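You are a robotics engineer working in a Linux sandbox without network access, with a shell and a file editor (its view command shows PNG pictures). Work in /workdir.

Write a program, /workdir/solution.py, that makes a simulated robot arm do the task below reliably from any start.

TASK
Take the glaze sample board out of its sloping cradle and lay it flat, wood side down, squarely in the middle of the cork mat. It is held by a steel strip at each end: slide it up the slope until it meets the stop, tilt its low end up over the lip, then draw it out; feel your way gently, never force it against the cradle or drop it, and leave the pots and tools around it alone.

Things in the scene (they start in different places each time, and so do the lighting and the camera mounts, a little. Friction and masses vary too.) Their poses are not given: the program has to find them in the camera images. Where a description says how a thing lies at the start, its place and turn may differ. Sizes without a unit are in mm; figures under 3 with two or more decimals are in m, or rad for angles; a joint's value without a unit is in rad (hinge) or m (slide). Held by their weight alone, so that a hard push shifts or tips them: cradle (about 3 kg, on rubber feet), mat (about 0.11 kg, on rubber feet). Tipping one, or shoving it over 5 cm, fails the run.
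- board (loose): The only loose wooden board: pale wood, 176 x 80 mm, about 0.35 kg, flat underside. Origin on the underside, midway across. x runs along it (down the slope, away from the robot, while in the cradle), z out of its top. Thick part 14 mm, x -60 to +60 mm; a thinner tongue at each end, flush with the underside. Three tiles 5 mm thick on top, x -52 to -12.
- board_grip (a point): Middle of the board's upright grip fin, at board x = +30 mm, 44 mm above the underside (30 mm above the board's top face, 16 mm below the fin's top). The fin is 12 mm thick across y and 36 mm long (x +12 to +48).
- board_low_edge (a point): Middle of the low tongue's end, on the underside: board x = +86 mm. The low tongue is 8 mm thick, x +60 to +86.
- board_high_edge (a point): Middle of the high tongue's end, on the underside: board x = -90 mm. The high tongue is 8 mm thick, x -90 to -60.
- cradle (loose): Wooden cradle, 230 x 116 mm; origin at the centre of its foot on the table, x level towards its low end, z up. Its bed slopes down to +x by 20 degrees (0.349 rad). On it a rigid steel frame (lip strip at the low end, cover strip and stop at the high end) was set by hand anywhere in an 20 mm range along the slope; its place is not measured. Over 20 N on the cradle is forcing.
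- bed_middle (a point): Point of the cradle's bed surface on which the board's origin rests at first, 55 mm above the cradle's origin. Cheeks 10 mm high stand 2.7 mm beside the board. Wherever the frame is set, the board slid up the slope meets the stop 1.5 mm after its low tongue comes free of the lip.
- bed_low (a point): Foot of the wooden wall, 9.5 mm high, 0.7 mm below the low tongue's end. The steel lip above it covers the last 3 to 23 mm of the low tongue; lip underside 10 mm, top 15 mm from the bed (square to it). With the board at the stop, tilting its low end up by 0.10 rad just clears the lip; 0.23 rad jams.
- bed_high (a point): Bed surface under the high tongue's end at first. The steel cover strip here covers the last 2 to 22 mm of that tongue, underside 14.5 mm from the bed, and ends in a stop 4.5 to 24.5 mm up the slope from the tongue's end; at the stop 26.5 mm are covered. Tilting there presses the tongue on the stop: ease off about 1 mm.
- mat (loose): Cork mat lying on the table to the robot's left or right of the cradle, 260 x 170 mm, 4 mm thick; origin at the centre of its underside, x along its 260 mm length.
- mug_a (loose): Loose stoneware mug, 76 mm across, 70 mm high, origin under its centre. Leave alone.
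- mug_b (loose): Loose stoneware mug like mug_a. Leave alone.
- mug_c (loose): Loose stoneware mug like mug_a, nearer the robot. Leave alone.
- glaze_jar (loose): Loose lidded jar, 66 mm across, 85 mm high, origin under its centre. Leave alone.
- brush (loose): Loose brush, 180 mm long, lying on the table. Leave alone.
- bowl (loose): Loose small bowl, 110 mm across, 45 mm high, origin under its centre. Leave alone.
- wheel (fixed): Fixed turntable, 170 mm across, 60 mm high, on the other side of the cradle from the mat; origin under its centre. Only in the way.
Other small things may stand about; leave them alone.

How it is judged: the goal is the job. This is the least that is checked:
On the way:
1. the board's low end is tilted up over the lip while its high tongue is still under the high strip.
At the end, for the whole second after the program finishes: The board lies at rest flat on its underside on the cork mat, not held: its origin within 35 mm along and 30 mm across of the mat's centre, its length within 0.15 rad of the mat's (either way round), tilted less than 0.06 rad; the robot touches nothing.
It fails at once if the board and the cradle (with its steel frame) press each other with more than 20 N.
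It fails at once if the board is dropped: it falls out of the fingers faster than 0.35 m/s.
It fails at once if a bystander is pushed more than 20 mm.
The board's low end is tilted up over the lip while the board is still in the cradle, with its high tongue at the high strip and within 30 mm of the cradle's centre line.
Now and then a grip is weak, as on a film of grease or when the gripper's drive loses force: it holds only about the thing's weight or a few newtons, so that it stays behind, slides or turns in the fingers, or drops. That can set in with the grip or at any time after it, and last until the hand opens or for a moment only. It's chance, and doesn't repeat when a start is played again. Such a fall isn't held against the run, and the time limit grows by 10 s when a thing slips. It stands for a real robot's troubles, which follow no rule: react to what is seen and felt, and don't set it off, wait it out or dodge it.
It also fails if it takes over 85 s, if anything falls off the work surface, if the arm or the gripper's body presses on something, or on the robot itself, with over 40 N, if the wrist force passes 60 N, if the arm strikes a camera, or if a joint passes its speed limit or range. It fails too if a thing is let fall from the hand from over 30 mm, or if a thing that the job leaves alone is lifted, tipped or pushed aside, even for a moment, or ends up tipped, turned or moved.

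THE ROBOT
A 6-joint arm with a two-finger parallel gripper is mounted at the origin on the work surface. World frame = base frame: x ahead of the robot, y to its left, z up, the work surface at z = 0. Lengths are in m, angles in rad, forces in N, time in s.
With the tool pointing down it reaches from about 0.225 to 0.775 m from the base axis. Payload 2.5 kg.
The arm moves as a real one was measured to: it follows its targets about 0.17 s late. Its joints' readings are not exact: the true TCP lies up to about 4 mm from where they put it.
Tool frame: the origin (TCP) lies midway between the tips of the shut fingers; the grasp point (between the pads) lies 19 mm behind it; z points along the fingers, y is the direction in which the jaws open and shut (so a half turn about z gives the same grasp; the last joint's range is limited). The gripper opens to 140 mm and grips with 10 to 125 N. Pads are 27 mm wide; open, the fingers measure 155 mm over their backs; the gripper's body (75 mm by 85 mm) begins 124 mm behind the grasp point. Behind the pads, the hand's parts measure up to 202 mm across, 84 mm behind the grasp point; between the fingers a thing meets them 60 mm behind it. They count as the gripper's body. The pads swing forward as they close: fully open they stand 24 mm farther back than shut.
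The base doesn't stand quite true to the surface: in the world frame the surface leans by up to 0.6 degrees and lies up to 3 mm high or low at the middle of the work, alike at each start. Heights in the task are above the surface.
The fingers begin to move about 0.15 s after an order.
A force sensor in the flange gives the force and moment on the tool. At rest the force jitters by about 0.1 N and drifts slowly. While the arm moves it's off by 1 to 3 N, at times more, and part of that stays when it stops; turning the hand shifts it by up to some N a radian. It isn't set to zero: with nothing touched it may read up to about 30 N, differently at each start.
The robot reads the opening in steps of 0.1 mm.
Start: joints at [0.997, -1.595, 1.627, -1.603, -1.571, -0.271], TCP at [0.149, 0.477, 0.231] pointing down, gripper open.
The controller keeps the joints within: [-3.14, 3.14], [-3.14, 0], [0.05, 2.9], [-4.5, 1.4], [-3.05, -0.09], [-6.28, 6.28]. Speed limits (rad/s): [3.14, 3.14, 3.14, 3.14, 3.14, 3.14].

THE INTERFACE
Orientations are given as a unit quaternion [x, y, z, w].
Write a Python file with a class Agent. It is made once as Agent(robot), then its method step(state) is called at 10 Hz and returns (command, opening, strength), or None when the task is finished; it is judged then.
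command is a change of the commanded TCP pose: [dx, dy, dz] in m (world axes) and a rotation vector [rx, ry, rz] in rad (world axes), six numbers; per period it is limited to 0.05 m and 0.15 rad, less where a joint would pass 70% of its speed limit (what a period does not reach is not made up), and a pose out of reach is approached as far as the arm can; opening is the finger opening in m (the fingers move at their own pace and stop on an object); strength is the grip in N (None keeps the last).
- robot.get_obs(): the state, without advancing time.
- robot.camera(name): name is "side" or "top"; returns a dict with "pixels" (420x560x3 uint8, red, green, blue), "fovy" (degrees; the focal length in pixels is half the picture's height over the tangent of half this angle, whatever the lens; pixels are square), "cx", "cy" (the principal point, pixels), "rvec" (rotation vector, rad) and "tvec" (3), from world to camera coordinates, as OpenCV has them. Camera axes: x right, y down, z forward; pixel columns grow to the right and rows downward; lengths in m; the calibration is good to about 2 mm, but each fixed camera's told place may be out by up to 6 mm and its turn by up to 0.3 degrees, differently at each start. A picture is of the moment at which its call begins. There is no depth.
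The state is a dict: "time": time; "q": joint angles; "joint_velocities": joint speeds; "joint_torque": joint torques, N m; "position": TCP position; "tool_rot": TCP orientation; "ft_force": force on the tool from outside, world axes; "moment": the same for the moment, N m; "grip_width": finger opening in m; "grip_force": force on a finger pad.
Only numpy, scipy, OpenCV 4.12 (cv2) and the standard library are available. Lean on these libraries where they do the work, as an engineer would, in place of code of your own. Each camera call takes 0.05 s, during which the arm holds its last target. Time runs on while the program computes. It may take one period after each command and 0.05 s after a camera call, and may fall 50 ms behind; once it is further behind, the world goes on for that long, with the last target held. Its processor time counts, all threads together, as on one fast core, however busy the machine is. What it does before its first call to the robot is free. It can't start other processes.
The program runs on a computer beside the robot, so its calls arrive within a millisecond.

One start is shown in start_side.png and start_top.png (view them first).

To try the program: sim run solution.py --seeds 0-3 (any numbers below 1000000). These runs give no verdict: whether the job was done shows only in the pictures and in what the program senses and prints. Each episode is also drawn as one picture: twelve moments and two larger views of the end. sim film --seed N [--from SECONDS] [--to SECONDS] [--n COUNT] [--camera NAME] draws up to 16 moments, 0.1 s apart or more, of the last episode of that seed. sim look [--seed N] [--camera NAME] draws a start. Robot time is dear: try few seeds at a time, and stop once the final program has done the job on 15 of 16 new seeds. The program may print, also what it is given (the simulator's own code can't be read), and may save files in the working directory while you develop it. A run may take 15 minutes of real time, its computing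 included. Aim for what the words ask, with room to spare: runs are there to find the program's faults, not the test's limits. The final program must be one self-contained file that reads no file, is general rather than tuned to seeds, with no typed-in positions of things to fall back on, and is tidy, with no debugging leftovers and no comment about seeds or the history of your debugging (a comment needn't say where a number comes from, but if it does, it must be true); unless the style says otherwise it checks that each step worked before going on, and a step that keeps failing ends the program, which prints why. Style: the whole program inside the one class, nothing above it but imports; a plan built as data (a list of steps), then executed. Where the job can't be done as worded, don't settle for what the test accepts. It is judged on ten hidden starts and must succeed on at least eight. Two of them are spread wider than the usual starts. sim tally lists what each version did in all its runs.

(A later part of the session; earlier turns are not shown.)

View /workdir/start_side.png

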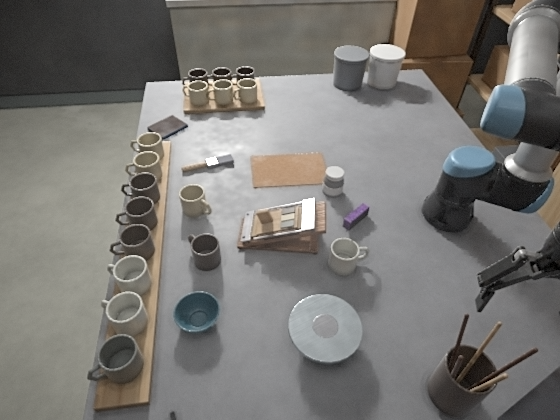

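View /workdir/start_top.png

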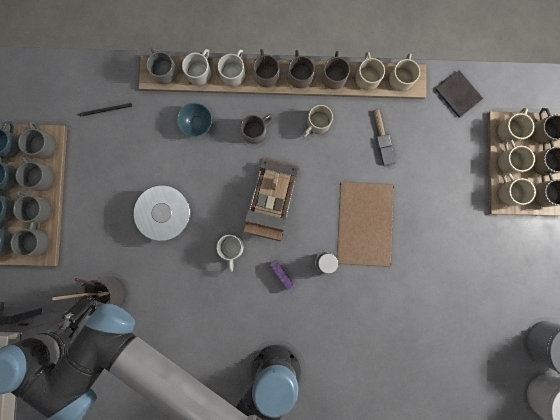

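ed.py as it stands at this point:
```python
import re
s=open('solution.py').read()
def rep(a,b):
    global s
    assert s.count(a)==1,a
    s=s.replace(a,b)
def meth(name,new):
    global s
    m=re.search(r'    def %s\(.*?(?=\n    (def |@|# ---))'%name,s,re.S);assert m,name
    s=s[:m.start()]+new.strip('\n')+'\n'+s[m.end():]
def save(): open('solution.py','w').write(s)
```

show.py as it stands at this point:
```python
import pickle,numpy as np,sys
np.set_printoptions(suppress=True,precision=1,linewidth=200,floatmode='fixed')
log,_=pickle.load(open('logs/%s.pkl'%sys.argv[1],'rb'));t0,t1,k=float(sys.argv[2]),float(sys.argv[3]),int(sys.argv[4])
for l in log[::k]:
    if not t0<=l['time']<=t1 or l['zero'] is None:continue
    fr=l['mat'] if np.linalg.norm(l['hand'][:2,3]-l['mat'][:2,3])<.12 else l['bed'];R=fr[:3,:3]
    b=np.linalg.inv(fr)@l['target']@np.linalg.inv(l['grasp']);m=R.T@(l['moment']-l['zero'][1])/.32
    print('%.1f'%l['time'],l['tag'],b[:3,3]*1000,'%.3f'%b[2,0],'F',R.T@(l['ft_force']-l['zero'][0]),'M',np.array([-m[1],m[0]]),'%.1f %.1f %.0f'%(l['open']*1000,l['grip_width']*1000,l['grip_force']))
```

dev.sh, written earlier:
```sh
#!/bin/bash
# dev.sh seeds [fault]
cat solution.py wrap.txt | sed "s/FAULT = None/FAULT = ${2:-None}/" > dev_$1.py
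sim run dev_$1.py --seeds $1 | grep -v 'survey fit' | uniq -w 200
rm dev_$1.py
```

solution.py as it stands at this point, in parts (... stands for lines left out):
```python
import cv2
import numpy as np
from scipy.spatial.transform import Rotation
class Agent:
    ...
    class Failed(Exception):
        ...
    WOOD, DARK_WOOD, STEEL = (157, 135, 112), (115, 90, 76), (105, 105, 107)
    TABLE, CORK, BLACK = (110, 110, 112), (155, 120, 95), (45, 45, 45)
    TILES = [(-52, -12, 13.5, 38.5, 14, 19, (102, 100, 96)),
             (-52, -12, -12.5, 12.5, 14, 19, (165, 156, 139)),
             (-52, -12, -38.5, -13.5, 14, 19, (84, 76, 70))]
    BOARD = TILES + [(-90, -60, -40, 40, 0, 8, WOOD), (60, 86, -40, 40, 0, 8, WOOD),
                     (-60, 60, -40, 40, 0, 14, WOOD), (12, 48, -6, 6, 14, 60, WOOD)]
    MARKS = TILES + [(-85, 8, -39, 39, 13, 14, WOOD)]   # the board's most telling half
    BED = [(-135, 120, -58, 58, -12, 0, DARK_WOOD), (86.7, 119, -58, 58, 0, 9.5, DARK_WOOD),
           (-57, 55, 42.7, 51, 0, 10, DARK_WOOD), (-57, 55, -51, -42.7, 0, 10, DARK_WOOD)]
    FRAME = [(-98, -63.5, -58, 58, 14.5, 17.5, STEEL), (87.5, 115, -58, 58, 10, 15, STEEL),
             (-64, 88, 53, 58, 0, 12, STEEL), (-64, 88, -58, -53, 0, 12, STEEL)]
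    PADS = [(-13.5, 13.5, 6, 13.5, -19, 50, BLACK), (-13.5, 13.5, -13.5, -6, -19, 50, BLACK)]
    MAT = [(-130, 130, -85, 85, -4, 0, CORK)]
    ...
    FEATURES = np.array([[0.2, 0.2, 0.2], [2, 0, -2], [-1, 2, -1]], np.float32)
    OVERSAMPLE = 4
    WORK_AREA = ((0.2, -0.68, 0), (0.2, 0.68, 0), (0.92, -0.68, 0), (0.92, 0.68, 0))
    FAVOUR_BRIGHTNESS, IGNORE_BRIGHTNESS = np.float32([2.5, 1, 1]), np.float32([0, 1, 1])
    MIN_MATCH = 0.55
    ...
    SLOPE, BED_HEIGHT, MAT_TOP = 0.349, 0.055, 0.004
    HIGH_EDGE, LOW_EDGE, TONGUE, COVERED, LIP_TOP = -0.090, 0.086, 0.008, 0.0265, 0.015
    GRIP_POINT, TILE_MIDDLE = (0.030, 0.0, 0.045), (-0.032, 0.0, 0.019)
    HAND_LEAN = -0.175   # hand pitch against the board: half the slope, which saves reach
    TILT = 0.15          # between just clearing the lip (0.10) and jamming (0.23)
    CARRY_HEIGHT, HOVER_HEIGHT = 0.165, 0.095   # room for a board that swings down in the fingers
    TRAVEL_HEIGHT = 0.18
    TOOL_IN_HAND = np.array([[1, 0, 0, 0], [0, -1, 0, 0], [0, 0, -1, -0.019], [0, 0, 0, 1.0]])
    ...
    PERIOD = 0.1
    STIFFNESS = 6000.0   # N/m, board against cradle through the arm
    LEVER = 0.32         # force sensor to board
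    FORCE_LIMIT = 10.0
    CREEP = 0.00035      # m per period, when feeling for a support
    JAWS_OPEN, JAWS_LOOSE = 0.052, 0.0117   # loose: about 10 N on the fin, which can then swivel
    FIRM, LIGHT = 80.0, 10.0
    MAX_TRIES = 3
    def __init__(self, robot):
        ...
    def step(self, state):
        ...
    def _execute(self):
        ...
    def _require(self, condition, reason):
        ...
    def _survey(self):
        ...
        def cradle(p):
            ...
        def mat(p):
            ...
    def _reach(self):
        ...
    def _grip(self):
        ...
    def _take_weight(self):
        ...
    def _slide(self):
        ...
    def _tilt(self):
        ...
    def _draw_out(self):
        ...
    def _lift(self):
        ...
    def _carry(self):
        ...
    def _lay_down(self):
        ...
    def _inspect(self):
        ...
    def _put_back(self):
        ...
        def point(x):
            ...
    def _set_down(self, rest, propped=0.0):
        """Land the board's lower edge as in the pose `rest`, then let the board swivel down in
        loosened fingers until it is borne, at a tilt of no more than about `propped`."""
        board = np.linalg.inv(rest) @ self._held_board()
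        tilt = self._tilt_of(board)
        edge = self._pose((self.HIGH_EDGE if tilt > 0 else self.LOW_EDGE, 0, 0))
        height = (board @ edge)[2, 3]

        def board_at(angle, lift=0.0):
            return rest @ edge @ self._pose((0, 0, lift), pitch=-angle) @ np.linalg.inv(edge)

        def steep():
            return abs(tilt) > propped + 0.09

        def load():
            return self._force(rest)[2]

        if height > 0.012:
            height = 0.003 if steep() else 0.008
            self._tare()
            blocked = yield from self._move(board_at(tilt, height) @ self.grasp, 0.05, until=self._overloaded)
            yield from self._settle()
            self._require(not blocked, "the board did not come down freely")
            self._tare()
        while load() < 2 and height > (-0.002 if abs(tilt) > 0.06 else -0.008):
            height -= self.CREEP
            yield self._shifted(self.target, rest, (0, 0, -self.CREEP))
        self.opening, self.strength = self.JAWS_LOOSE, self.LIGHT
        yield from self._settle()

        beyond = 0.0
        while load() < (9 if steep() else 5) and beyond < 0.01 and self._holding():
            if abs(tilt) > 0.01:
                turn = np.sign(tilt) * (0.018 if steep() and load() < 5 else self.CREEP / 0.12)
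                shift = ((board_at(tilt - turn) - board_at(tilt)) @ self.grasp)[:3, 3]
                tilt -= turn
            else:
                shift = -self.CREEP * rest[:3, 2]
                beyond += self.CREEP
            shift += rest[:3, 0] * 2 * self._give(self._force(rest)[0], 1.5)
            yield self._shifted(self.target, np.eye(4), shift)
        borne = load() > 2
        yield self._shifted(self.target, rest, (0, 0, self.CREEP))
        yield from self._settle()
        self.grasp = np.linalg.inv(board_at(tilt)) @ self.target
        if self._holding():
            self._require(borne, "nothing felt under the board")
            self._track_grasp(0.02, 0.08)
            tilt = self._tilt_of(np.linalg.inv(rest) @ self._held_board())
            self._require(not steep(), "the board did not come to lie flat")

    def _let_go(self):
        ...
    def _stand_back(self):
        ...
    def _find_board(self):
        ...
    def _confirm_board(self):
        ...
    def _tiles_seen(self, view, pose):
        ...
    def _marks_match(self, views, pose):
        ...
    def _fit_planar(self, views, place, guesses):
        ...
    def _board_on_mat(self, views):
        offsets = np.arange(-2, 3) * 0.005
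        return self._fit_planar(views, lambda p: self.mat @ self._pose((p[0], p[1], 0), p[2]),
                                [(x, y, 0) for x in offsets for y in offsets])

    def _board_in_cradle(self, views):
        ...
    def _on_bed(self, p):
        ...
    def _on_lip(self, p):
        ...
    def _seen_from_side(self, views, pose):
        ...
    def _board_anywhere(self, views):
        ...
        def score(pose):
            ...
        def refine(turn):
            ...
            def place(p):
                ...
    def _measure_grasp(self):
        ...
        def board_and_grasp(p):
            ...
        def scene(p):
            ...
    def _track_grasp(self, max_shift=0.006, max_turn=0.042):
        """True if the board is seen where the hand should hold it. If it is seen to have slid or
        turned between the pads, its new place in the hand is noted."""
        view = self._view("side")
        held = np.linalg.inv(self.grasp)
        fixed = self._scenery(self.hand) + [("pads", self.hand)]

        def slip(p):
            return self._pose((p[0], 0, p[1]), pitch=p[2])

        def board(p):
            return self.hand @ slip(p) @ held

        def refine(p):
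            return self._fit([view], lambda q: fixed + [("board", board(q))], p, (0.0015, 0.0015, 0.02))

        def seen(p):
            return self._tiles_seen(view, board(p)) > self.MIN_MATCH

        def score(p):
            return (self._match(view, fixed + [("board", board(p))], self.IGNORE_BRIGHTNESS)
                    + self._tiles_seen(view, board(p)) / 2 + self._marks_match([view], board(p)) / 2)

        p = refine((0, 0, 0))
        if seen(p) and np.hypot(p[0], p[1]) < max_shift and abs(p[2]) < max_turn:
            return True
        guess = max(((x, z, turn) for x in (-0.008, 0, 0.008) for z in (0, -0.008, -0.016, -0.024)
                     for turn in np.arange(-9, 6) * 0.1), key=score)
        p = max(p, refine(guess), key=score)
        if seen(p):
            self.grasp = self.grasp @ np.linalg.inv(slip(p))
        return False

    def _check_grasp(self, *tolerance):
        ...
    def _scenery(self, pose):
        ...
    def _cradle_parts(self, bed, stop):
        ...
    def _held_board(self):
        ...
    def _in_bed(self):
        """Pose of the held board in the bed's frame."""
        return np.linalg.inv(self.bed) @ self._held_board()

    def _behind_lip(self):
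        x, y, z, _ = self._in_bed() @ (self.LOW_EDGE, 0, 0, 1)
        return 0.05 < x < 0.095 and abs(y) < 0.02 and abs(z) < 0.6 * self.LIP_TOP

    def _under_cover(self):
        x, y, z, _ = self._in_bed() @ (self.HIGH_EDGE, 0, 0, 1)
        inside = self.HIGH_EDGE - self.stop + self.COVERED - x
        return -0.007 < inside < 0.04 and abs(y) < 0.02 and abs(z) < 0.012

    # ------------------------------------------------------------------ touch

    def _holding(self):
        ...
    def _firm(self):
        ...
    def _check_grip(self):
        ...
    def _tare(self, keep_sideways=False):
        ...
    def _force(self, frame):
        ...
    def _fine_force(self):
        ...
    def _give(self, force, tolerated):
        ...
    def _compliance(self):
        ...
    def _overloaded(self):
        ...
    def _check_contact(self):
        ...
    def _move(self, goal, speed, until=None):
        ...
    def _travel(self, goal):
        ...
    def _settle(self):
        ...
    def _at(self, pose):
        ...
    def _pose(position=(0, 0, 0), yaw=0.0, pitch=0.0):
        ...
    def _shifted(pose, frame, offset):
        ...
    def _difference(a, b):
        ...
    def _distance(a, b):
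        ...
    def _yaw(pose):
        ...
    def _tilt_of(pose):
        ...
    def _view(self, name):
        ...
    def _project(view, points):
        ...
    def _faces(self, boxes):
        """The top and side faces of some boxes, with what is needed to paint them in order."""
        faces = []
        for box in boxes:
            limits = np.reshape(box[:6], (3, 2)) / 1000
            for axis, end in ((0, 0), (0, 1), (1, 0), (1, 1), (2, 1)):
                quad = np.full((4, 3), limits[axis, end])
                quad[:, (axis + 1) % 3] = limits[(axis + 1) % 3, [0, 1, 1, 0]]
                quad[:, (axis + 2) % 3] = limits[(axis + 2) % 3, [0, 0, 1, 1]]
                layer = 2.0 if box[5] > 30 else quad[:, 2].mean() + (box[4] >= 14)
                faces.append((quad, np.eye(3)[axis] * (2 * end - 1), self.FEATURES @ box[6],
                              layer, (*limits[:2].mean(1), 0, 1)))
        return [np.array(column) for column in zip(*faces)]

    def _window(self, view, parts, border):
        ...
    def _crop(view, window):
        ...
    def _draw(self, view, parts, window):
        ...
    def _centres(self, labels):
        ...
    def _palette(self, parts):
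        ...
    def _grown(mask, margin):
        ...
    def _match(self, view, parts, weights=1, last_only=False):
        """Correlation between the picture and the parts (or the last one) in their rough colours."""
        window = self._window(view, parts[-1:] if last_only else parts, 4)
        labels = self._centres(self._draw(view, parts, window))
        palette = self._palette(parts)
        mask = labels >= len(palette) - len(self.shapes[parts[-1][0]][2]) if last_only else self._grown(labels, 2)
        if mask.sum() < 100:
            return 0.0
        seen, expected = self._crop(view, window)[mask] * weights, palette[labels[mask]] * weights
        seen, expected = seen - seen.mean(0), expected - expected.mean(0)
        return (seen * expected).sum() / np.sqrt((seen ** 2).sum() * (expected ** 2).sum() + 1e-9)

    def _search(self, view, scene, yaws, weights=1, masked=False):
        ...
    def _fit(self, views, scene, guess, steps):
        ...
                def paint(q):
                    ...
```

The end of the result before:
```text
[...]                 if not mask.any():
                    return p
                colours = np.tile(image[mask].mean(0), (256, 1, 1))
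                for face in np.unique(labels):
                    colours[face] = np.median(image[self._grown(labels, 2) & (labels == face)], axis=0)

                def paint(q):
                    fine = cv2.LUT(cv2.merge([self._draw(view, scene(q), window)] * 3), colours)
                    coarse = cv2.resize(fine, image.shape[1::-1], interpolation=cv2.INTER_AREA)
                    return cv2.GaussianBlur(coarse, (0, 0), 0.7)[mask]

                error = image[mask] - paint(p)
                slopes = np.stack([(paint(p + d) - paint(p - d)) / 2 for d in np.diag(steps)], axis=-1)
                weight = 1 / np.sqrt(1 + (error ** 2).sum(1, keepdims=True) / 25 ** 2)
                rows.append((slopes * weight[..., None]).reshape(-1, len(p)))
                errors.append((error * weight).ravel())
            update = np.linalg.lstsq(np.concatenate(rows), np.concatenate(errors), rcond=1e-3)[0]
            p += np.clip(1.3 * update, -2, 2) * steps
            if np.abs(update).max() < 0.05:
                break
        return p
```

```bash
cd /workdir; python3 - <<'E'
import ed
from ed import rep
rep("return -0.007 < inside","return -0.01 < inside")
rep('''    def _under_cover(self):
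''','''    def _under_cover(self):
        """Whether the high tongue is under the cover strip, or less than 10 mm out of it."""
''')
rep('''        """The top and side faces of some boxes, with what is needed to paint them in order."""''','''        """The top and side faces of some boxes: corners, normal, colour, layer, foot of the box.
        Layers go by height, with tiles and cover strip one up, and fin and pads on layer 2."""''')
rep('''        mask = labels >= len(palette) - len(self.shapes[parts[-1][0]][2]) if last_only else self._grown(labels, 2)
''','''        last = len(palette) - len(self.shapes[parts[-1][0]][2])
        mask = labels >= last if last_only else self._grown(labels, 2)
''')
ed.save()
E
sim run solution.py --seeds 100-103
```

```text
seed 100: ran (44.23 s, 0.73 s of it while the program computed)
  peaks (forces smoothed over 0.04 s; joint_speed as a share of its limit): {'wrist_N': 7.06, 'joint_speed': 0.21}
  printed:
    42.8 s: the board lies on the mat, -1 mm along and 3 mm across from its middle, turned 0.00 rad
seed 101: ran (43.13 s, 0.73 s of it while the program computed)
  peaks (forces smoothed over 0.04 s; joint_speed as a share of its limit): {'wrist_N': 7.63, 'joint_speed': 0.25}
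  printed:
    41.7 s: the board lies on the mat, -2 mm along and 0 mm across from its middle, turned -0.01 rad
seed 102: ran (43.73 s, 0.73 s of it while the program computed)
  peaks (forces smoothed over 0.04 s; joint_speed as a share of its limit): {'wrist_N': 7.59, 'joint_speed': 0.22}
  printed:
    42.3 s: the board lies on the mat, 0 mm along and 5 mm across from its middle, turned 0.00 rad
seed 103: ran (42.85 s, 0.95 s of it while the program computed)
  peaks (forces smoothed over 0.04 s; joint_speed as a share of its limit): {'wrist_N': 7.17, 'joint_speed': 0.22}
  printed:
    41.5 s: the board lies on the mat, 1 mm along and 3 mm across from its middle, turned 0.00 rad
seed 100 drawn, picture: /workdir/pics/film_51_100.png
seed 101 drawn, picture: /workdir/pics/film_51_101.png
seed 102 drawn, picture: /workdir/pics/film_51_102.png
seed 103 drawn, picture: /workdir/pics/film_51_103.png
4 run
```

```bash
cd /workdir; sim run solution.py --seeds 104-107 | grep -v drawn;  sim run solution.py --seeds 108-111 | grep -v drawn
```

View /workdir/pics/film_51_101.png

```text
seed 104: ran (42.9 s, 0.6 s of it while the program computed)
  peaks (forces smoothed over 0.04 s; joint_speed as a share of its limit): {'wrist_N': 7.96, 'joint_speed': 0.25}
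  printed:
    41.5 s: the board lies on the mat, -3 mm along and 1 mm across from its middle, turned -0.00 rad
seed 105: ran (48.74 s, 0.69 s of it while the program computed)
  peaks (forces smoothed over 0.04 s; joint_speed as a share of its limit): {'wrist_N': 8.15, 'joint_speed': 0.22}
  printed:
    12.7 s: 'grip' failed: the grip has lost its force
    47.3 s: the board lies on the mat, 2 mm along and 4 mm across from its middle, turned -0.00 rad
seed 106: ran (44.17 s, 0.87 s of it while the program computed)
  peaks (forces smoothed over 0.04 s; joint_speed as a share of its limit): {'wrist_N': 7.64, 'joint_speed': 0.23}
  printed:
    42.8 s: the board lies on the mat, 2 mm along and 3 mm across from its middle, turned 0.01 rad
seed 107: ran (42.95 s, 0.65 s of it while the program computed)
  peaks (forces smoothed over 0.04 s; joint_speed as a share of its limit): {'wrist_N': 7.1, 'joint_speed': 0.22}
  printed:
    41.5 s: the board lies on the mat, -3 mm along and -1 mm across from its middle, turned -0.01 rad
4 run
seed 108: ran (43.76 s, 0.66 s of it while the program computed)
  peaks (forces smoothed over 0.04 s; joint_speed as a share of its limit): {'wrist_N': 8.5, 'joint_speed': 0.23}
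  printed:
    42.4 s: the board lies on the mat, 2 mm along and 3 mm across from its middle, turned -0.00 rad
seed 109: ran (42.25 s, 0.65 s of it while the program computed)
  peaks (forces smoothed over 0.04 s; joint_speed as a share of its limit): {'wrist_N': 8.05, 'joint_speed': 0.2}
  printed:
    40.9 s: the board lies on the mat, -2 mm along and -0 mm across from its middle, turned -0.01 rad
seed 110: ran (66.41 s, 1.76 s of it while the program computed)
  peaks (forces smoothed over 0.04 s; joint_speed as a share of its limit): {'wrist_N': 6.93, 'joint_speed': 0.24}
  printed:
    41.0 s: 'lay down' failed: nothing felt under the board
    53.0 s: 'lay down' failed: nothing felt under the board
    65.1 s: 'lay down' failed: nothing felt under the board
    Giving up: 'lay down' failed 3 times
seed 111: ran (44.05 s, 0.55 s of it while the program computed)
  peaks (forces smoothed over 0.04 s; joint_speed as a share of its limit): {'wrist_N': 7.29, 'joint_speed': 0.23}
  printed:
    42.6 s: the board lies on the mat, -3 mm along and 1 mm across from its middle, turned -0.01 rad
4 run
```

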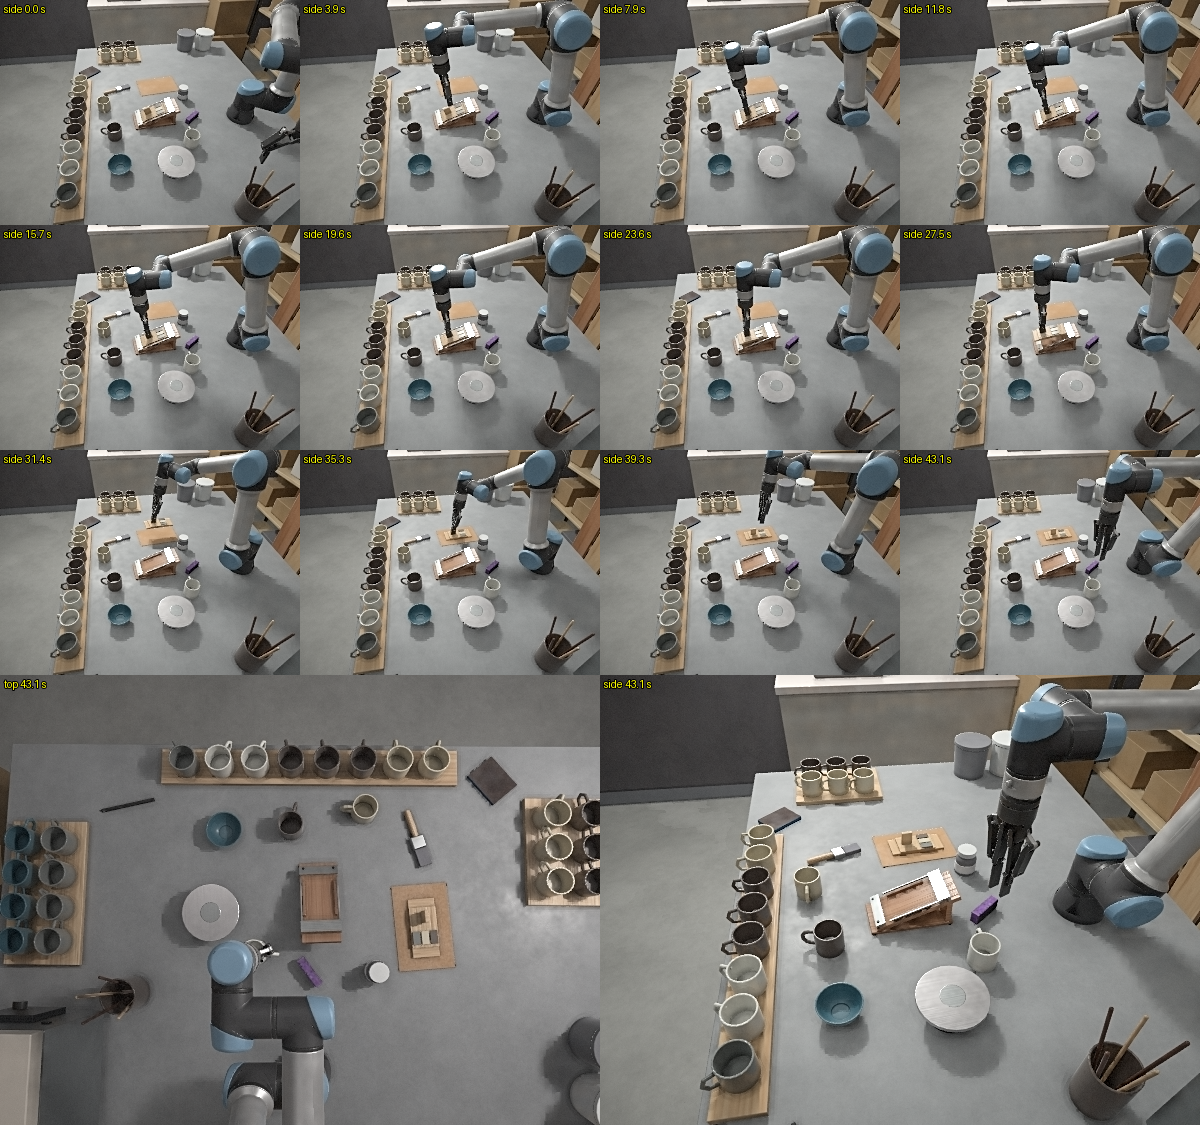

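```bash
cd /workdir; ./dev.sh 110 | tee o1; K=$(grep -o 'log [0-9]*' o1 | cut -d' ' -f2); python3 show.py $K 30 42 4; python3 - $K <<'E'
import pickle,numpy as np,cv2,sys
from solution import Agent
row=[]
log,sh=pickle.load(open(f'/workdir/logs/{sys.argv[1]}.pkl','rb'))
for t,g,n,c,h in [x for x in sh if x[1] in('grip','lift','carry','lay down') and x[2]=='side'][:4]:
    class R: camera=staticmethod(lambda n:c)
    a=Agent(R);a.camera_shift={'side':np.zeros(3)};u=a._project(a._view('side'),h[:3,3]).astype(int)
    im=cv2.resize(c['pixels'][u[1]-35:u[1]+55,u[0]-45:u[0]+65],None,fx=4,fy=4,interpolation=cv2.INTER_CUBIC);cv2.putText(im,'%s %.1f'%(g,t),(5,20),0,.7,(255,0,0),2);row.append(im)
cv2.imwrite('/workdir/z.png',np.hstack(row)[...,::-1]);print(log[-1]['mat'][:3,3],log[-1]['bed'][:3,3])
E
```

View /workdir/z.png

```text
seed 110: ran (66.51 s, 1.86 s of it while the program computed)
  peaks (forces smoothed over 0.04 s; joint_speed as a share of its limit): {'wrist_N': 6.93, 'joint_speed': 0.24}
  printed:
      12.8 grip fit [0.1, -1.7, 0.4] m 0.75
      17.5 slide fit [0.2, -0.2, -4.5] m 0.75
      20.9 tilt fit [0.3, -1.8, -14.9] m 0.71
      24.6 draw out fit [0.6, -2.4, -3.9] m 0.76
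      25.9 lift fit [0.4, -1.5, -8.5] m 0.77
      30.2 carry fit [-4.9, -17.6, -4.2] m 0.81
      30.2 carry fit [-5.3, -17.4, -10.2] m 0.81
    41.1 s: 'lay down' failed: nothing felt under the board
      42.3 carry fit [-2.5, -18.0, 4.9] m 0.81
      42.3 carry fit [-2.6, -18.0, 5.1] m 0.81
    53.1 s: 'lay down' failed: nothing felt under the board
      54.4 carry fit [-3.5, -17.7, -6.0] m 0.81
      54.4 carry fit [-3.5, -17.7, -5.4] m 0.81
    65.2 s: 'lay down' failed: nothing felt under the board
    Giving up: 'lay down' failed 3 times
    log 4275 final error mm/mrad [ 100.2 -353.7   51.   -15.1] stop 6.8
seed 110 drawn, picture: /workdir/pics/film_60_110.png
1 run
30.7 lay down [-1.7  0.0 73.7] 0.010 F [-0.4  0.0  0.2] M [0.0 0.0] 0.0 9.7 78
31.1 lay down [-1.2  0.0 55.2] 0.010 F [ 0.7 -0.9 -0.3] M [-0.1  0.1] 0.0 9.7 78
31.5 lay down [-0.6  0.0 30.3] 0.010 F [ 0.3 -1.1  1.2] M [-0.1  0.1] 0.0 9.7 78
31.9 lay down [-0.1  0.0 11.8] 0.010 F [-0.9 -1.2  0.4] M [-0.0  0.1] 0.0 9.7 78
32.3 lay down [-0.0  0.0  8.9] 0.010 F [-0.2 -1.5  0.4] M [-0.0  0.1] 0.0 9.7 78
32.7 lay down [-0.0  0.0  8.2] 0.010 F [ 0.4  0.1 -0.1] M [ 0.0 -0.1] 0.0 9.7 78
33.1 lay down [-0.0  0.0  6.8] 0.010 F [0.1 0.2 0.1] M [ 0.0 -0.0] 0.0 9.7 78
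33.5 lay down [-0.0  0.0  5.4] 0.010 F [0.1 0.5 0.6] M [ 0.0 -0.1] 0.0 9.7 78
33.9 lay down [-0.0  0.0  4.0] 0.010 F [0.1 0.2 0.1] M [-0.0 -0.1] 0.0 9.7 78
34.3 lay down [-0.0  0.0  2.6] 0.010 F [ 0.3  1.0 -0.1] M [-0.1 -0.1] 0.0 9.7 78
34.7 lay down [-0.0  0.0  1.2] 0.010 F [0.6 0.4 0.1] M [-0.0 -0.1] 0.0 9.7 78
35.1 lay down [-0.0  0.0 -0.2] 0.010 F [ 0.5  1.0 -0.5] M [-0.1 -0.1] 0.0 9.7 78
35.5 lay down [-0.0  0.0 -1.6] 0.010 F [ 1.0  0.0 -0.1] M [-0.0 -0.1] 0.0 9.7 78
35.9 lay down [-0.0  0.0 -3.0] 0.010 F [ 0.3 -0.0 -0.3] M [-0.0 -0.1] 0.0 9.7 78
36.3 lay down [-0.0  0.0 -4.4] 0.010 F [ 0.7  0.2 -0.4] M [-0.1 -0.0] 0.0 9.7 78
36.7 lay down [-0.0  0.0 -5.8] 0.010 F [ 0.2 -0.3  0.1] M [0.0 0.0] 0.0 9.7 78
37.1 lay down [-0.0  0.0 -7.2] 0.010 F [ 0.3  0.5 -0.5] M [-0.0  0.0] 0.0 9.7 78
37.5 lay down [-0.0  0.0 -7.2] 0.010 F [ 0.0  0.1 -0.8] M [0.0 0.0] 11.7 11.8 8
37.9 lay down [ 0.2  0.0 -8.6] 0.010 F [ 0.7  0.2 -0.6] M [-0.0  0.0] 11.7 11.8 8
38.3 lay down [  0.2   0.0 -10.0] 0.010 F [-0.2  0.7  0.0] M [ 0.1 -0.0] 11.7 11.8 8
38.7 lay down [  0.2   0.0 -11.4] 0.010 F [-0.2  0.5 -0.5] M [0.1 0.0] 11.7 11.8 8
39.1 lay down [  0.2   0.0 -12.8] 0.010 F [-0.5  0.2  0.2] M [ 0.1 -0.1] 11.7 11.8 8
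39.5 lay down [  0.2   0.0 -14.2] 0.010 F [ 0.2  0.2 -0.0] M [ 0.0 -0.0] 11.7 11.8 8
39.9 lay down [  0.2   0.0 -15.6] 0.010 F [ 0.2  0.5 -0.1] M [-0.0 -0.1] 11.7 11.8 8
40.3 lay down [  0.2   0.0 -17.0] 0.010 F [0.5 0.5 0.1] M [ 0.0 -0.1] 11.7 11.8 8
40.7 lay down [  0.2   0.0 -17.3] 0.010 F [0.2 0.6 0.0] M [-0.1 -0.1] 11.7 11.8 8
41.1 carry [0.0 0.0 4.7] 0.007 F [0.6 0.4 0.4] M [-0.0 -0.1] 0.0 11.8 8
41.5 carry [ 0.2  0.0 65.0] 0.007 F [ 0.3  1.0 -1.1] M [-0.0  0.0] 0.0 9.7 78
41.9 carry [ 0.3  0.0 94.8] 0.007 F [ 0.8  1.3 -0.6] M [ 0.1 -0.0] 0.0 9.7 78
[0.50922986 0.4044891  0.00436103] [0.54100062 0.03985835 0.05536103]
```

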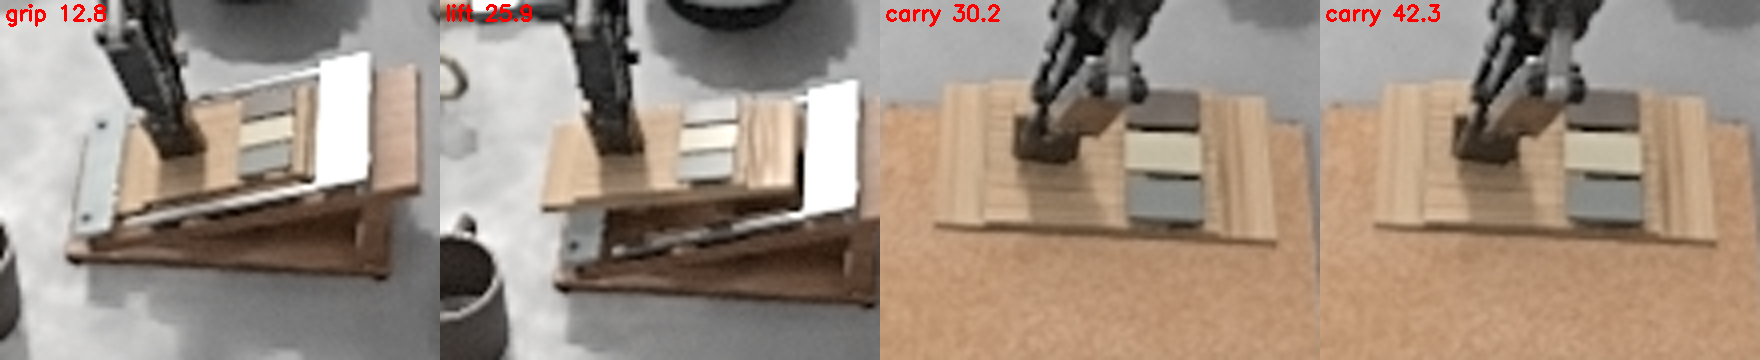

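```bash
cd /workdir; python3 - <<'E'
import ed
from ed import rep
rep('''        if seen(p):
            self.grasp = self.grasp''','''        if seen(p):
            if fixed[0][0] != "bed":   # away from the cradle one camera tells height poorly
                p[1] = np.clip(p[1], -0.005, 0)
            self.grasp = self.grasp''')
rep("and beyond < 0.01 and","and beyond < 0.018 and")
rep("self._track_grasp(0.02, 0.08)","self._track_grasp(0.035, 0.08)")
rep('''        self.grasp = np.linalg.inv(board_at(tilt)) @ self.target
        if self._holding():
            self._require(borne, "nothing felt under the board")
''','''        if self._holding():
            self._require(borne, "nothing felt under the board")
            self.grasp = np.linalg.inv(board_at(tilt)) @ self.target
''')
ed.save()
E
./dev.sh 110 > o1 & ./dev.sh 21 "('carry',1.9,0.6,0.01175)" > o2 & ./dev.sh 17 "('draw out',1.2,99,0.01193)" >o3 & wait; cat o1 o2 o3
```

```text
seed 110: ran (55.98 s, 1.23 s of it while the program computed)
  peaks (forces smoothed over 0.04 s; joint_speed as a share of its limit): {'wrist_N': 8.47, 'joint_speed': 0.24}
  printed:
      12.8 grip fit [0.0, -1.7, 0.3] m 0.75
    18.8 s: 'slide' failed: no stop felt, the board slips in the fingers
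      19.4 _put_back fit [5.0, -2.1, 2.7] m 0.75
      24.1 grip fit [5.5, -0.4, -4.7] m 0.75
      26.5 slide fit [0.2, -0.4, -3.6] m 0.75
      30.0 tilt fit [0.4, -2.2, -13.9] m 0.72
      33.6 draw out fit [0.5, -2.8, -5.4] m 0.77
      35.0 lift fit [0.2, -1.4, -11.2] m 0.77
      39.2 carry fit [-5.6, -17.9, -11.1] m 0.81
      39.2 carry fit [-5.6, -17.9, -10.8] m 0.81
      48.4 lay down fit [-1.5, -25.4, -0.4] m 0.56
      54.2 find board fit [4.2, 10.9, 3.3] m 0.84
      found [515. 415.   5.] [ 0.98 -0.19  0.  ] ['0.51', '0.79']
    54.5 s: the board lies on the mat, 4 mm along and 11 mm across from its middle, turned 0.00 rad
    log 4275 final error mm/mrad [ 4.2 10.9  0.   3.3] stop 6.8
seed 110 drawn, picture: /workdir/pics/film_62_110.png
1 run
seed 21: ran (49.13 s, 1.23 s of it while the program computed)
  peaks (forces smoothed over 0.04 s; joint_speed as a share of its limit): {'wrist_N': 7.39, 'joint_speed': 0.2}
  printed:
      13.0 grip fit [0.2, 0.4, 2.4] m 0.76
      18.4 slide fit [-0.5, -0.6, 4.1] m 0.76
      21.8 tilt fit [-0.3, -2.2, -6.8] m 0.74
      25.5 draw out fit [-0.1, -2.8, 8.3] m 0.77
      26.8 lift fit [-0.5, -2.5, -4.3] m 0.77
      FAULT at 28.7917
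      30.8 carry fit [-3.9, 6.0, -240.5] m 0.65
      30.8 carry fit [4.9, -7.3, -693.6] m 0.85
      42.0 lay down fit [-0.6, -7.3, 8.6] m 0.75
      47.4 find board fit [0.6, 2.5, -1.9] m 0.82
      found [585. 410.   5.] [ 1.   -0.09  0.  ] ['0.87', '0.80']
    47.6 s: the board lies on the mat, 1 mm along and 2 mm across from its middle, turned -0.00 rad
    log 4138 final error mm/mrad [ 0.6  2.5  0.  -1.9] stop 11.6
seed 21 drawn, picture: /workdir/pics/film_61_21.png
1 run
seed 17: ran (63.96 s, 1.11 s of it while the program computed)
  peaks (forces smoothed over 0.04 s; joint_speed as a share of its limit): {'wrist_N': 8.4, 'joint_speed': 0.25}
  printed:
      12.8 grip fit [-0.2, 0.1, -2.0] m 0.72
      19.4 slide fit [0.1, -0.3, 1.7] m 0.71
      22.8 tilt fit [-0.6, -3.2, -5.9] m 0.73
      FAULT at 24.05
      26.4 draw out fit [0.6, -3.0, -34.0] m 0.75
      27.8 lift fit [2.7, -27.4, 43.9] m 0.77
      27.8 lift fit [2.3, -28.6, 38.2] m 0.77
    27.8 s: 'lift' failed: the board slipped in the fingers
      28.8 _put_back fit [-0.2, 0.2, -3.8] m 0.77
      30.8 _put_back fit [-1.9, 2.0, -32.4] m 0.77
      36.1 grip fit [-0.1, 1.7, -1.5] m 0.74
    37.5 s: 'lift' failed: the grip has lost its force
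      38.1 _put_back fit [0.4, -3.7, 9.4] m 0.74
      39.4 _put_back fit [1.3, -0.1, 3.9] m 0.74
      44.1 grip fit [1.2, -0.1, -1.0] m 0.74
      46.4 lift fit [-0.2, -0.3, -7.6] m 0.73
      50.4 carry fit [-2.2, -6.1, -1.1] m 0.87
      56.9 lay down fit [-3.4, -10.8, 13.8] m 0.66
      62.2 find board fit [1.1, 5.1, 7.0] m 0.83
      found [461. 334.   4.] [1.   0.06 0.  ] ['0.64', '0.82']
    62.5 s: the board lies on the mat, 1 mm along and 5 mm across from its middle, turned 0.01 rad
    log 7311 final error mm/mrad [1.1 5.1 0.  7. ] stop 17.4
seed 17 drawn, picture: /workdir/pics/film_63_17.png
1 run
```

```bash
cd /workdir; python3 - <<'E'
import ed
from ed import rep
rep("return self._fit_planar(views, lambda p: self.mat @","return self._fit_planar(views[:1], lambda p: self.mat @")
ed.save()
E
python3 - <<'E'
import pickle,numpy as np
from solution import Agent
class R:
    def camera(s,n):return s.d[n]
log,sh=pickle.load(open('/workdir/logs/4275.pkl','rb'));r=R();a=Agent(r);r.d={x[2]:x[3] for x in sh if x[1]=='survey'};list(a._survey())
r.d={x[2]:x[3] for x in sh if x[1]=='find board'};list(a._find_board());a.state={'time':0};list(a._inspect())
E
sim run solution.py --seeds 200-203 | grep -v drawn;  sim run solution.py --seeds 204-207 | grep -v drawn
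```

```text
0.0 s: the board lies on the mat, 4 mm along and 0 mm across from its middle, turned -0.01 rad
seed 200: ran (43.09 s, 0.69 s of it while the program computed)
  peaks (forces smoothed over 0.04 s; joint_speed as a share of its limit): {'wrist_N': 13.44, 'joint_speed': 0.23}
  printed:
    41.7 s: the board lies on the mat, -2 mm along and -1 mm across from its middle, turned 0.01 rad
seed 201: ran (43.79 s, 0.69 s of it while the program computed)
  peaks (forces smoothed over 0.04 s; joint_speed as a share of its limit): {'wrist_N': 12.4, 'joint_speed': 0.23}
  printed:
    42.4 s: the board lies on the mat, 3 mm along and -1 mm across from its middle, turned -0.00 rad
seed 202: ran (43.48 s, 0.68 s of it while the program computed)
  peaks (forces smoothed over 0.04 s; joint_speed as a share of its limit): {'wrist_N': 8.23, 'joint_speed': 0.24}
  printed:
    42.1 s: the board lies on the mat, -2 mm along and -0 mm across from its middle, turned -0.00 rad
seed 203: ran (46.32 s, 1.02 s of it while the program computed)
  peaks (forces smoothed over 0.04 s; joint_speed as a share of its limit): {'wrist_N': 7.61, 'joint_speed': 0.22}
  printed:
    44.9 s: the board lies on the mat, -2 mm along and 2 mm across from its middle, turned 0.02 rad
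4 run
seed 204: ran (43.83 s, 0.72 s of it while the program computed)
  peaks (forces smoothed over 0.04 s; joint_speed as a share of its limit): {'wrist_N': 8.05, 'joint_speed': 0.22}
  printed:
    42.4 s: the board lies on the mat, 0 mm along and 1 mm across from its middle, turned -0.00 rad
seed 205: ran (44.46 s, 0.66 s of it while the program computed)
  peaks (forces smoothed over 0.04 s; joint_speed as a share of its limit): {'wrist_N': 7.05, 'joint_speed': 0.25}
  printed:
    43.1 s: the board lies on the mat, 2 mm along and 2 mm across from its middle, turned -0.00 rad
seed 206: ran (47.24 s, 1.24 s of it while the program computed)
  peaks (forces smoothed over 0.04 s; joint_speed as a share of its limit): {'wrist_N': 7.46, 'joint_speed': 0.22}
  printed:
    45.8 s: the board lies on the mat, 1 mm along and -2 mm across from its middle, turned 0.00 rad
seed 207: ran (50.2 s, 0.75 s of it while the program computed)
  peaks (forces smoothed over 0.04 s; joint_speed as a share of its limit): {'wrist_N': 7.09, 'joint_speed': 0.21}
  printed:
    12.8 s: 'grip' failed: the grip has lost its force
    48.8 s: the board lies on the mat, -1 mm along and 0 mm across from its middle, turned 0.01 rad
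4 run
```

```bash
cd /workdir; sim run solution.py --seeds 208-211 | grep -v drawn;  sim run solution.py --seeds 212-215 | grep -v drawn; sim tally
```

```text
seed 208: ran (56.67 s, 1.02 s of it while the program computed)
  peaks (forces smoothed over 0.04 s; joint_speed as a share of its limit): {'wrist_N': 7.81, 'joint_speed': 0.27}
  printed:
    26.5 s: 'lift' failed: the board slipped in the fingers
    55.3 s: the board lies on the mat, -3 mm along and -2 mm across from its middle, turned -0.00 rad
seed 209: ran (41.94 s, 0.74 s of it while the program computed)
  peaks (forces smoothed over 0.04 s; joint_speed as a share of its limit): {'wrist_N': 7.91, 'joint_speed': 0.25}
  printed:
    40.5 s: the board lies on the mat, -4 mm along and 2 mm across from its middle, turned -0.00 rad
seed 210: ran (45.23 s, 0.72 s of it while the program computed)
  peaks (forces smoothed over 0.04 s; joint_speed as a share of its limit): {'wrist_N': 7.49, 'joint_speed': 0.24}
  printed:
    43.8 s: the board lies on the mat, -1 mm along and 1 mm across from its middle, turned 0.00 rad
seed 211: ran (47.01 s, 0.71 s of it while the program computed)
  peaks (forces smoothed over 0.04 s; joint_speed as a share of its limit): {'wrist_N': 11.47, 'joint_speed': 0.27}
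  printed:
    45.6 s: the board lies on the mat, 1 mm along and 0 mm across from its middle, turned -0.01 rad
4 run
seed 212: ran (44.03 s, 0.72 s of it while the program computed)
  peaks (forces smoothed over 0.04 s; joint_speed as a share of its limit): {'wrist_N': 7.33, 'joint_speed': 0.21}
  printed:
    42.6 s: the board lies on the mat, -2 mm along and 0 mm across from its middle, turned -0.01 rad
seed 213: ran (43.94 s, 0.64 s of it while the program computed)
  peaks (forces smoothed over 0.04 s; joint_speed as a share of its limit): {'wrist_N': 11.38, 'joint_speed': 0.26}
  printed:
    42.5 s: the board lies on the mat, -2 mm along and 3 mm across from its middle, turned 0.01 rad
seed 214: ran (44.11 s, 0.71 s of it while the program computed)
  peaks (forces smoothed over 0.04 s; joint_speed as a share of its limit): {'wrist_N': 7.77, 'joint_speed': 0.21}
  printed:
    42.7 s: the board lies on the mat, 1 mm along and -0 mm across from its middle, turned 0.00 rad
seed 215: ran (55.41 s, 1.06 s of it while the program computed)
  peaks (forces smoothed over 0.04 s; joint_speed as a share of its limit): {'wrist_N': 8.0, 'joint_speed': 0.21}
  printed:
    25.6 s: 'lift' failed: the board slipped in the fingers
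    54.0 s: the board lies on the mat, -2 mm along and -0 mm across from its middle, turned -0.00 rad
4 run
versions 1-11: 41 runs
version 12, dev_12.py: 1 runs, on seeds 12; peak wrist force 7 N, highest fall 0 mm, largest shift of a thing to be left alone 0 mm
version 13, dev_15.py: 1 runs, on seeds 15; peak wrist force 7 N, highest fall 24 mm, largest shift of a thing to be left alone 0 mm
version 14, dev_15.py: 1 runs, on seeds 15; peak wrist force 8 N, highest fall 0 mm, largest shift of a thing to be left alone 0 mm
version 15, dev_13.py: 1 runs, on seeds 13; peak wrist force 8 N, highest fall 0 mm, largest shift of a thing to be left alone 0 mm
version 16, dev_14.py: 1 runs, on seeds 14; peak wrist force 8 N, highest fall 0 mm, largest shift of a thing to be left alone 0 mm
version 17, dev_16.py: 1 runs, on seeds 16; peak wrist force 7 N, highest fall 109 mm, largest shift of a thing to be left alone 0 mm
version 18, solution.py: 12 runs, on seeds 100-111; peak wrist force 8 N, highest fall 0 mm, largest shift of a thing to be left alone 0 mm
version 19, dev_110.py: 1 runs, on seeds 110; peak wrist force 7 N, highest fall 0 mm, largest shift of a thing to be left alone 0 mm
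version 20, dev_21.py: 1 runs, on seeds 21; peak wrist force 7 N, highest fall 0 mm, largest shift of a thing to be left alone 0 mm
version 21, dev_110.py: 1 runs, on seeds 110; peak wrist force 8 N, highest fall 0 mm, largest shift of a thing to be left alone 0 mm
version 22, dev_17.py: 1 runs, on seeds 17; peak wrist force 8 N, highest fall 0 mm, largest shift of a thing to be left alone 0 mm
version 23, solution.py as it stands: 16 runs, on seeds 200-215; peak wrist force 13 N, highest fall 0 mm, largest shift of a thing to be left alone 0 mm
```

```bash
cd /workdir; python3 - <<'E'
import cv2,glob,numpy as np
ims=[]
for s in range(200,216):
    im=cv2.imread(sorted(glob.glob(f'pics/film_*_{s}.png'))[-1])
    c=cv2.resize(im[675+90:675+340,110:510],None,fx=1.1,fy=1.1,interpolation=cv2.INTER_CUBIC);cv2.putText(c,str(s),(5,22),0,.7,(0,255,255),2);ims.append(c)
cv2.imwrite('z.png',np.vstack([np.hstack(ims[i:i+4]) for i in range(0,16,4)]))
E
awk 'length>120' solution.py | wc -l; grep -n -i 'seed\|debug\|open(' solution.py; wc -l solution.py; sed -n 262,420p solution.py
```

View /workdir/z.png

```text
0
848 solution.py

    def _lift(self):
        """Raise the board clear of what it lay on, and see that it came along."""
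        frame = self._held_board()
        self._tare()
        stopped = yield from self._move(self._shifted(self.target, frame, (0, 0, 0.016)), 0.025,
                                        until=lambda: self._overloaded() or not self._firm())
        self._check_grip()
        self._require(not stopped, "the board caught on something")
        yield from self._settle()
        self._check_grasp(0.007, 0.07)

    def _carry(self):
        """Carry the board over the pots to a little above the mat, and see how it hangs."""
        self.opening, self.strength = 0.0, self.FIRM
        board = self._held_board()
        if board[:3, 0] @ self.mat[:3, 0] < 0:
            self.mat = self.mat @ self._pose(yaw=np.pi)
        route = [self.mat @ self._pose((0, 0, self.HOVER_HEIGHT))]
        if np.linalg.norm((board - self.mat)[:2, 3]) > 0.05:
            route = [self._pose((*board[:2, 3], self.CARRY_HEIGHT), self._yaw(board)),
                     self.mat @ self._pose((0, 0, self.CARRY_HEIGHT))] + route
        for pose in route:
            hand = self._shifted(pose @ self.nominal_grasp, pose, self.grasp[:3, 3] - self.GRIP_POINT)
            yield from self._move(hand, 0.18, until=lambda: not self._holding())
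            self._require(self._holding(), "the board fell out of the fingers")
        yield from self._settle()
        self._track_grasp(0.008, 0.07)

    def _lay_down(self):
        yield from self._set_down(self.mat)

    def _inspect(self):
        """Check the board's place on the mat."""
        error = np.linalg.inv(self.mat) @ self.board
        along, across, height = error[:3, 3]
        self._require(abs(along) < 0.02 and abs(across) < 0.018 and abs(error[1, 0]) < 0.08,
                      "the board is not square in the middle of the mat")
        self._require(height < 0.015 and error[2, 2] > np.cos(0.15), "the board is not flat")
        print(f"{self.state['time']:.1f} s: the board lies on the mat, {1000 * along:.0f} mm along and "
              f"{1000 * across:.0f} mm across from its middle, turned {error[1, 0]:.2f} rad")
        yield self.target

    # ------------------------------------------------------------------ putting down, recovery

    def _put_back(self):
        """Rest the board on what it came from, so that the hand can take a new grip."""
        yield self.hand
        for _ in range(5):
            yield self._shifted(self.target, self.bed, self._compliance())
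        if not self._holding():
            self.board = None
            return
        in_cradle = self._distance(self.board, self.bed) < 0.08
        support = self.bed if in_cradle else self.board

        def point(x):
            return np.linalg.inv(support) @ self._held_board() @ (x, 0, 0, 1)

        raised = point(0)[2] > 0.003
        self._track_grasp()
        if raised:
            x, y, _, _ = point(self.HIGH_EDGE)
            yield from self._set_down(support @ self._pose((x - self.HIGH_EDGE, y, 0)), 0.13 if in_cradle else 0.0)
        x, y, _, _ = point(self.HIGH_EDGE)
        place = (x - self.HIGH_EDGE, y, 0)
        on_lip = in_cradle and (place[0] > 0.007 or point(self.LOW_EDGE)[2] > 0.6 * self.LIP_TOP)
        self.board = self._on_lip(place) if on_lip else support @ self._pose(place)

    def _set_down(self, rest, propped=0.0):
        """Land the board's lower edge as in the pose `rest`, then let the board swivel down in
        loosened fingers until it is borne, at a tilt of no more than about `propped`."""
        board = np.linalg.inv(rest) @ self._held_board()
        tilt = self._tilt_of(board)
        edge = self._pose((self.HIGH_EDGE if tilt > 0 else self.LOW_EDGE, 0, 0))
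        height = (board @ edge)[2, 3]

        def board_at(angle, lift=0.0):
            return rest @ edge @ self._pose((0, 0, lift), pitch=-angle) @ np.linalg.inv(edge)

        def steep():
            return abs(tilt) > propped + 0.09

        def load():
            return self._force(rest)[2]

        if height > 0.012:
            height = 0.003 if steep() else 0.008
            self._tare()
            blocked = yield from self._move(board_at(tilt, height) @ self.grasp, 0.05, until=self._overloaded)
            yield from self._settle()
            self._require(not blocked, "the board did not come down freely")
            self._tare()
        while load() < 2 and height > (-0.002 if abs(tilt) > 0.06 else -0.008):
            height -= self.CREEP
            yield self._shifted(self.target, rest, (0, 0, -self.CREEP))
        self.opening, self.strength = self.JAWS_LOOSE, self.LIGHT
        yield from self._settle()

        beyond = 0.0
        while load() < (9 if steep() else 5) and beyond < 0.018 and self._holding():
            if abs(tilt) > 0.01:
                turn = np.sign(tilt) * (0.018 if steep() and load() < 5 else self.CREEP / 0.12)
                shift = ((board_at(tilt - turn) - board_at(tilt)) @ self.grasp)[:3, 3]
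                tilt -= turn
            else:
                shift = -self.CREEP * rest[:3, 2]
                beyond += self.CREEP
            shift += rest[:3, 0] * 2 * self._give(self._force(rest)[0], 1.5)
            yield self._shifted(self.target, np.eye(4), shift)
        borne = load() > 2
        yield self._shifted(self.target, rest, (0, 0, self.CREEP))
        yield from self._settle()
        if self._holding():
            self._require(borne, "nothing felt under the board")
            self.grasp = np.linalg.inv(board_at(tilt)) @ self.target
            self._track_grasp(0.035, 0.08)
            tilt = self._tilt_of(np.linalg.inv(rest) @ self._held_board())
            self._require(not steep(), "the board did not come to lie flat")

    def _let_go(self):
        """Open the jaws, gently at first."""
        self.strength = self.LIGHT
        for opening in (0.0118, 0.012, 0.0122, 0.013, 0.02, 0.028, 0.028, 0.028):
            self.opening = max(opening, self.opening)
            yield self.target
        self._require(self.state["grip_width"] > 0.016, "the jaws did not open")

    def _stand_back(self):
        """Lift the jaws off the fin and move the arm out of both cameras' view of the board."""
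        yield from self._move(self._shifted(self.target, self.target, (0, 0, 0.06)), 0.08)
        azimuth = np.arctan2(self.target[1, 3], self.target[0, 3]) + 0.6
        azimuth = np.clip(azimuth, 0.4, 1.2)
        lookout = self._pose((0.36 * np.cos(azimuth), 0.36 * np.sin(azimuth), 0.25), azimuth)
        yield from self._travel(lookout)

    # ------------------------------------------------------------------ where the board is

    def _find_board(self):
        """Find the loose board: where it was laid, else in the cradle, else anywhere."""
        views = [self._view("top"), self._view("side")]
        for hypothesis in (self._board_on_mat, self._board_in_cradle, self._board_anywhere):
            pose = hypothesis(views)
            if self._marks_match(views, pose) > self.MIN_MATCH:
                break
        else:
            raise self.Failed("no upright board seen")
        self.board = pose
        if pose[:2, 0] @ pose[:2, 3] < 0:
            self.nominal_grasp = self._pose(self.GRIP_POINT, np.pi)
        else:
            self.nominal_grasp = self._pose(self.GRIP_POINT, pitch=self.HAND_LEAN)
        yield self.target

    def _confirm_board(self):
        """If the released board is not where it is believed to be, go and look for it."""
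        if self.board is None or self._tiles_seen(self._view("side"), self.board) < self.MIN_MATCH:
            yield from self._stand_back()
            yield from self._find_board()
```

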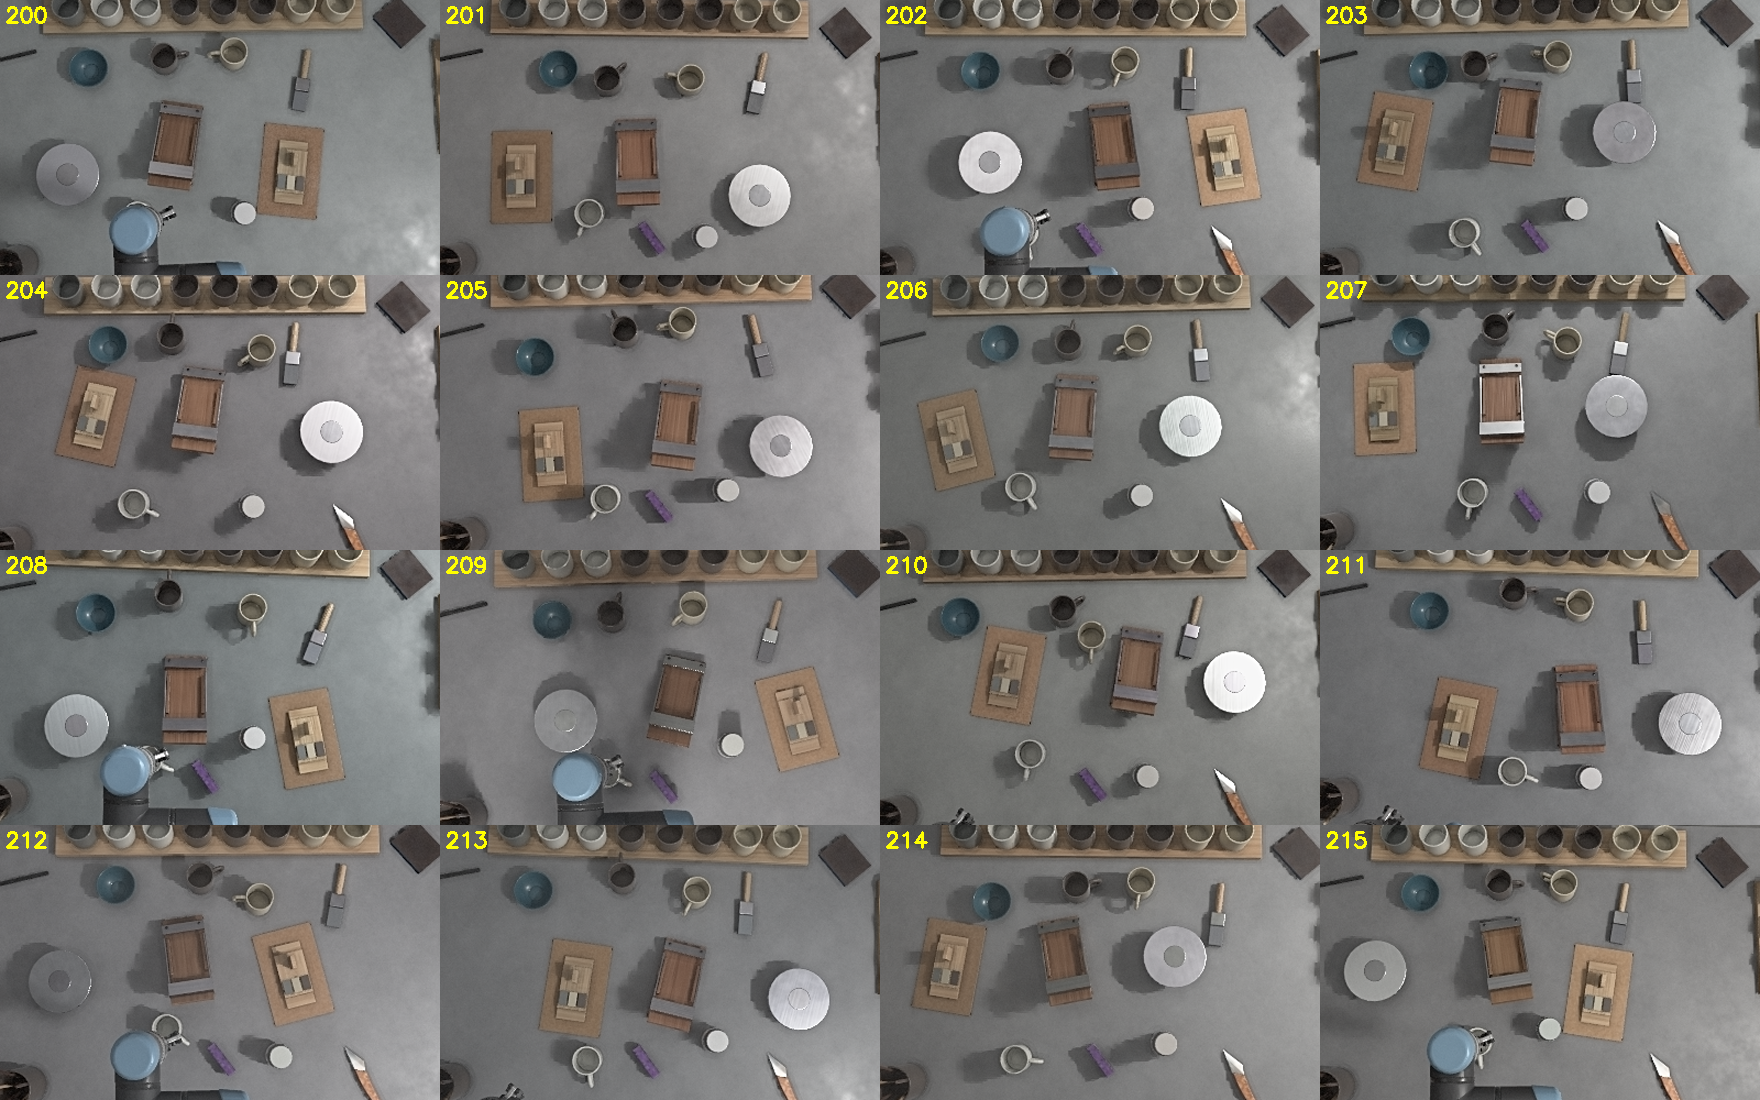

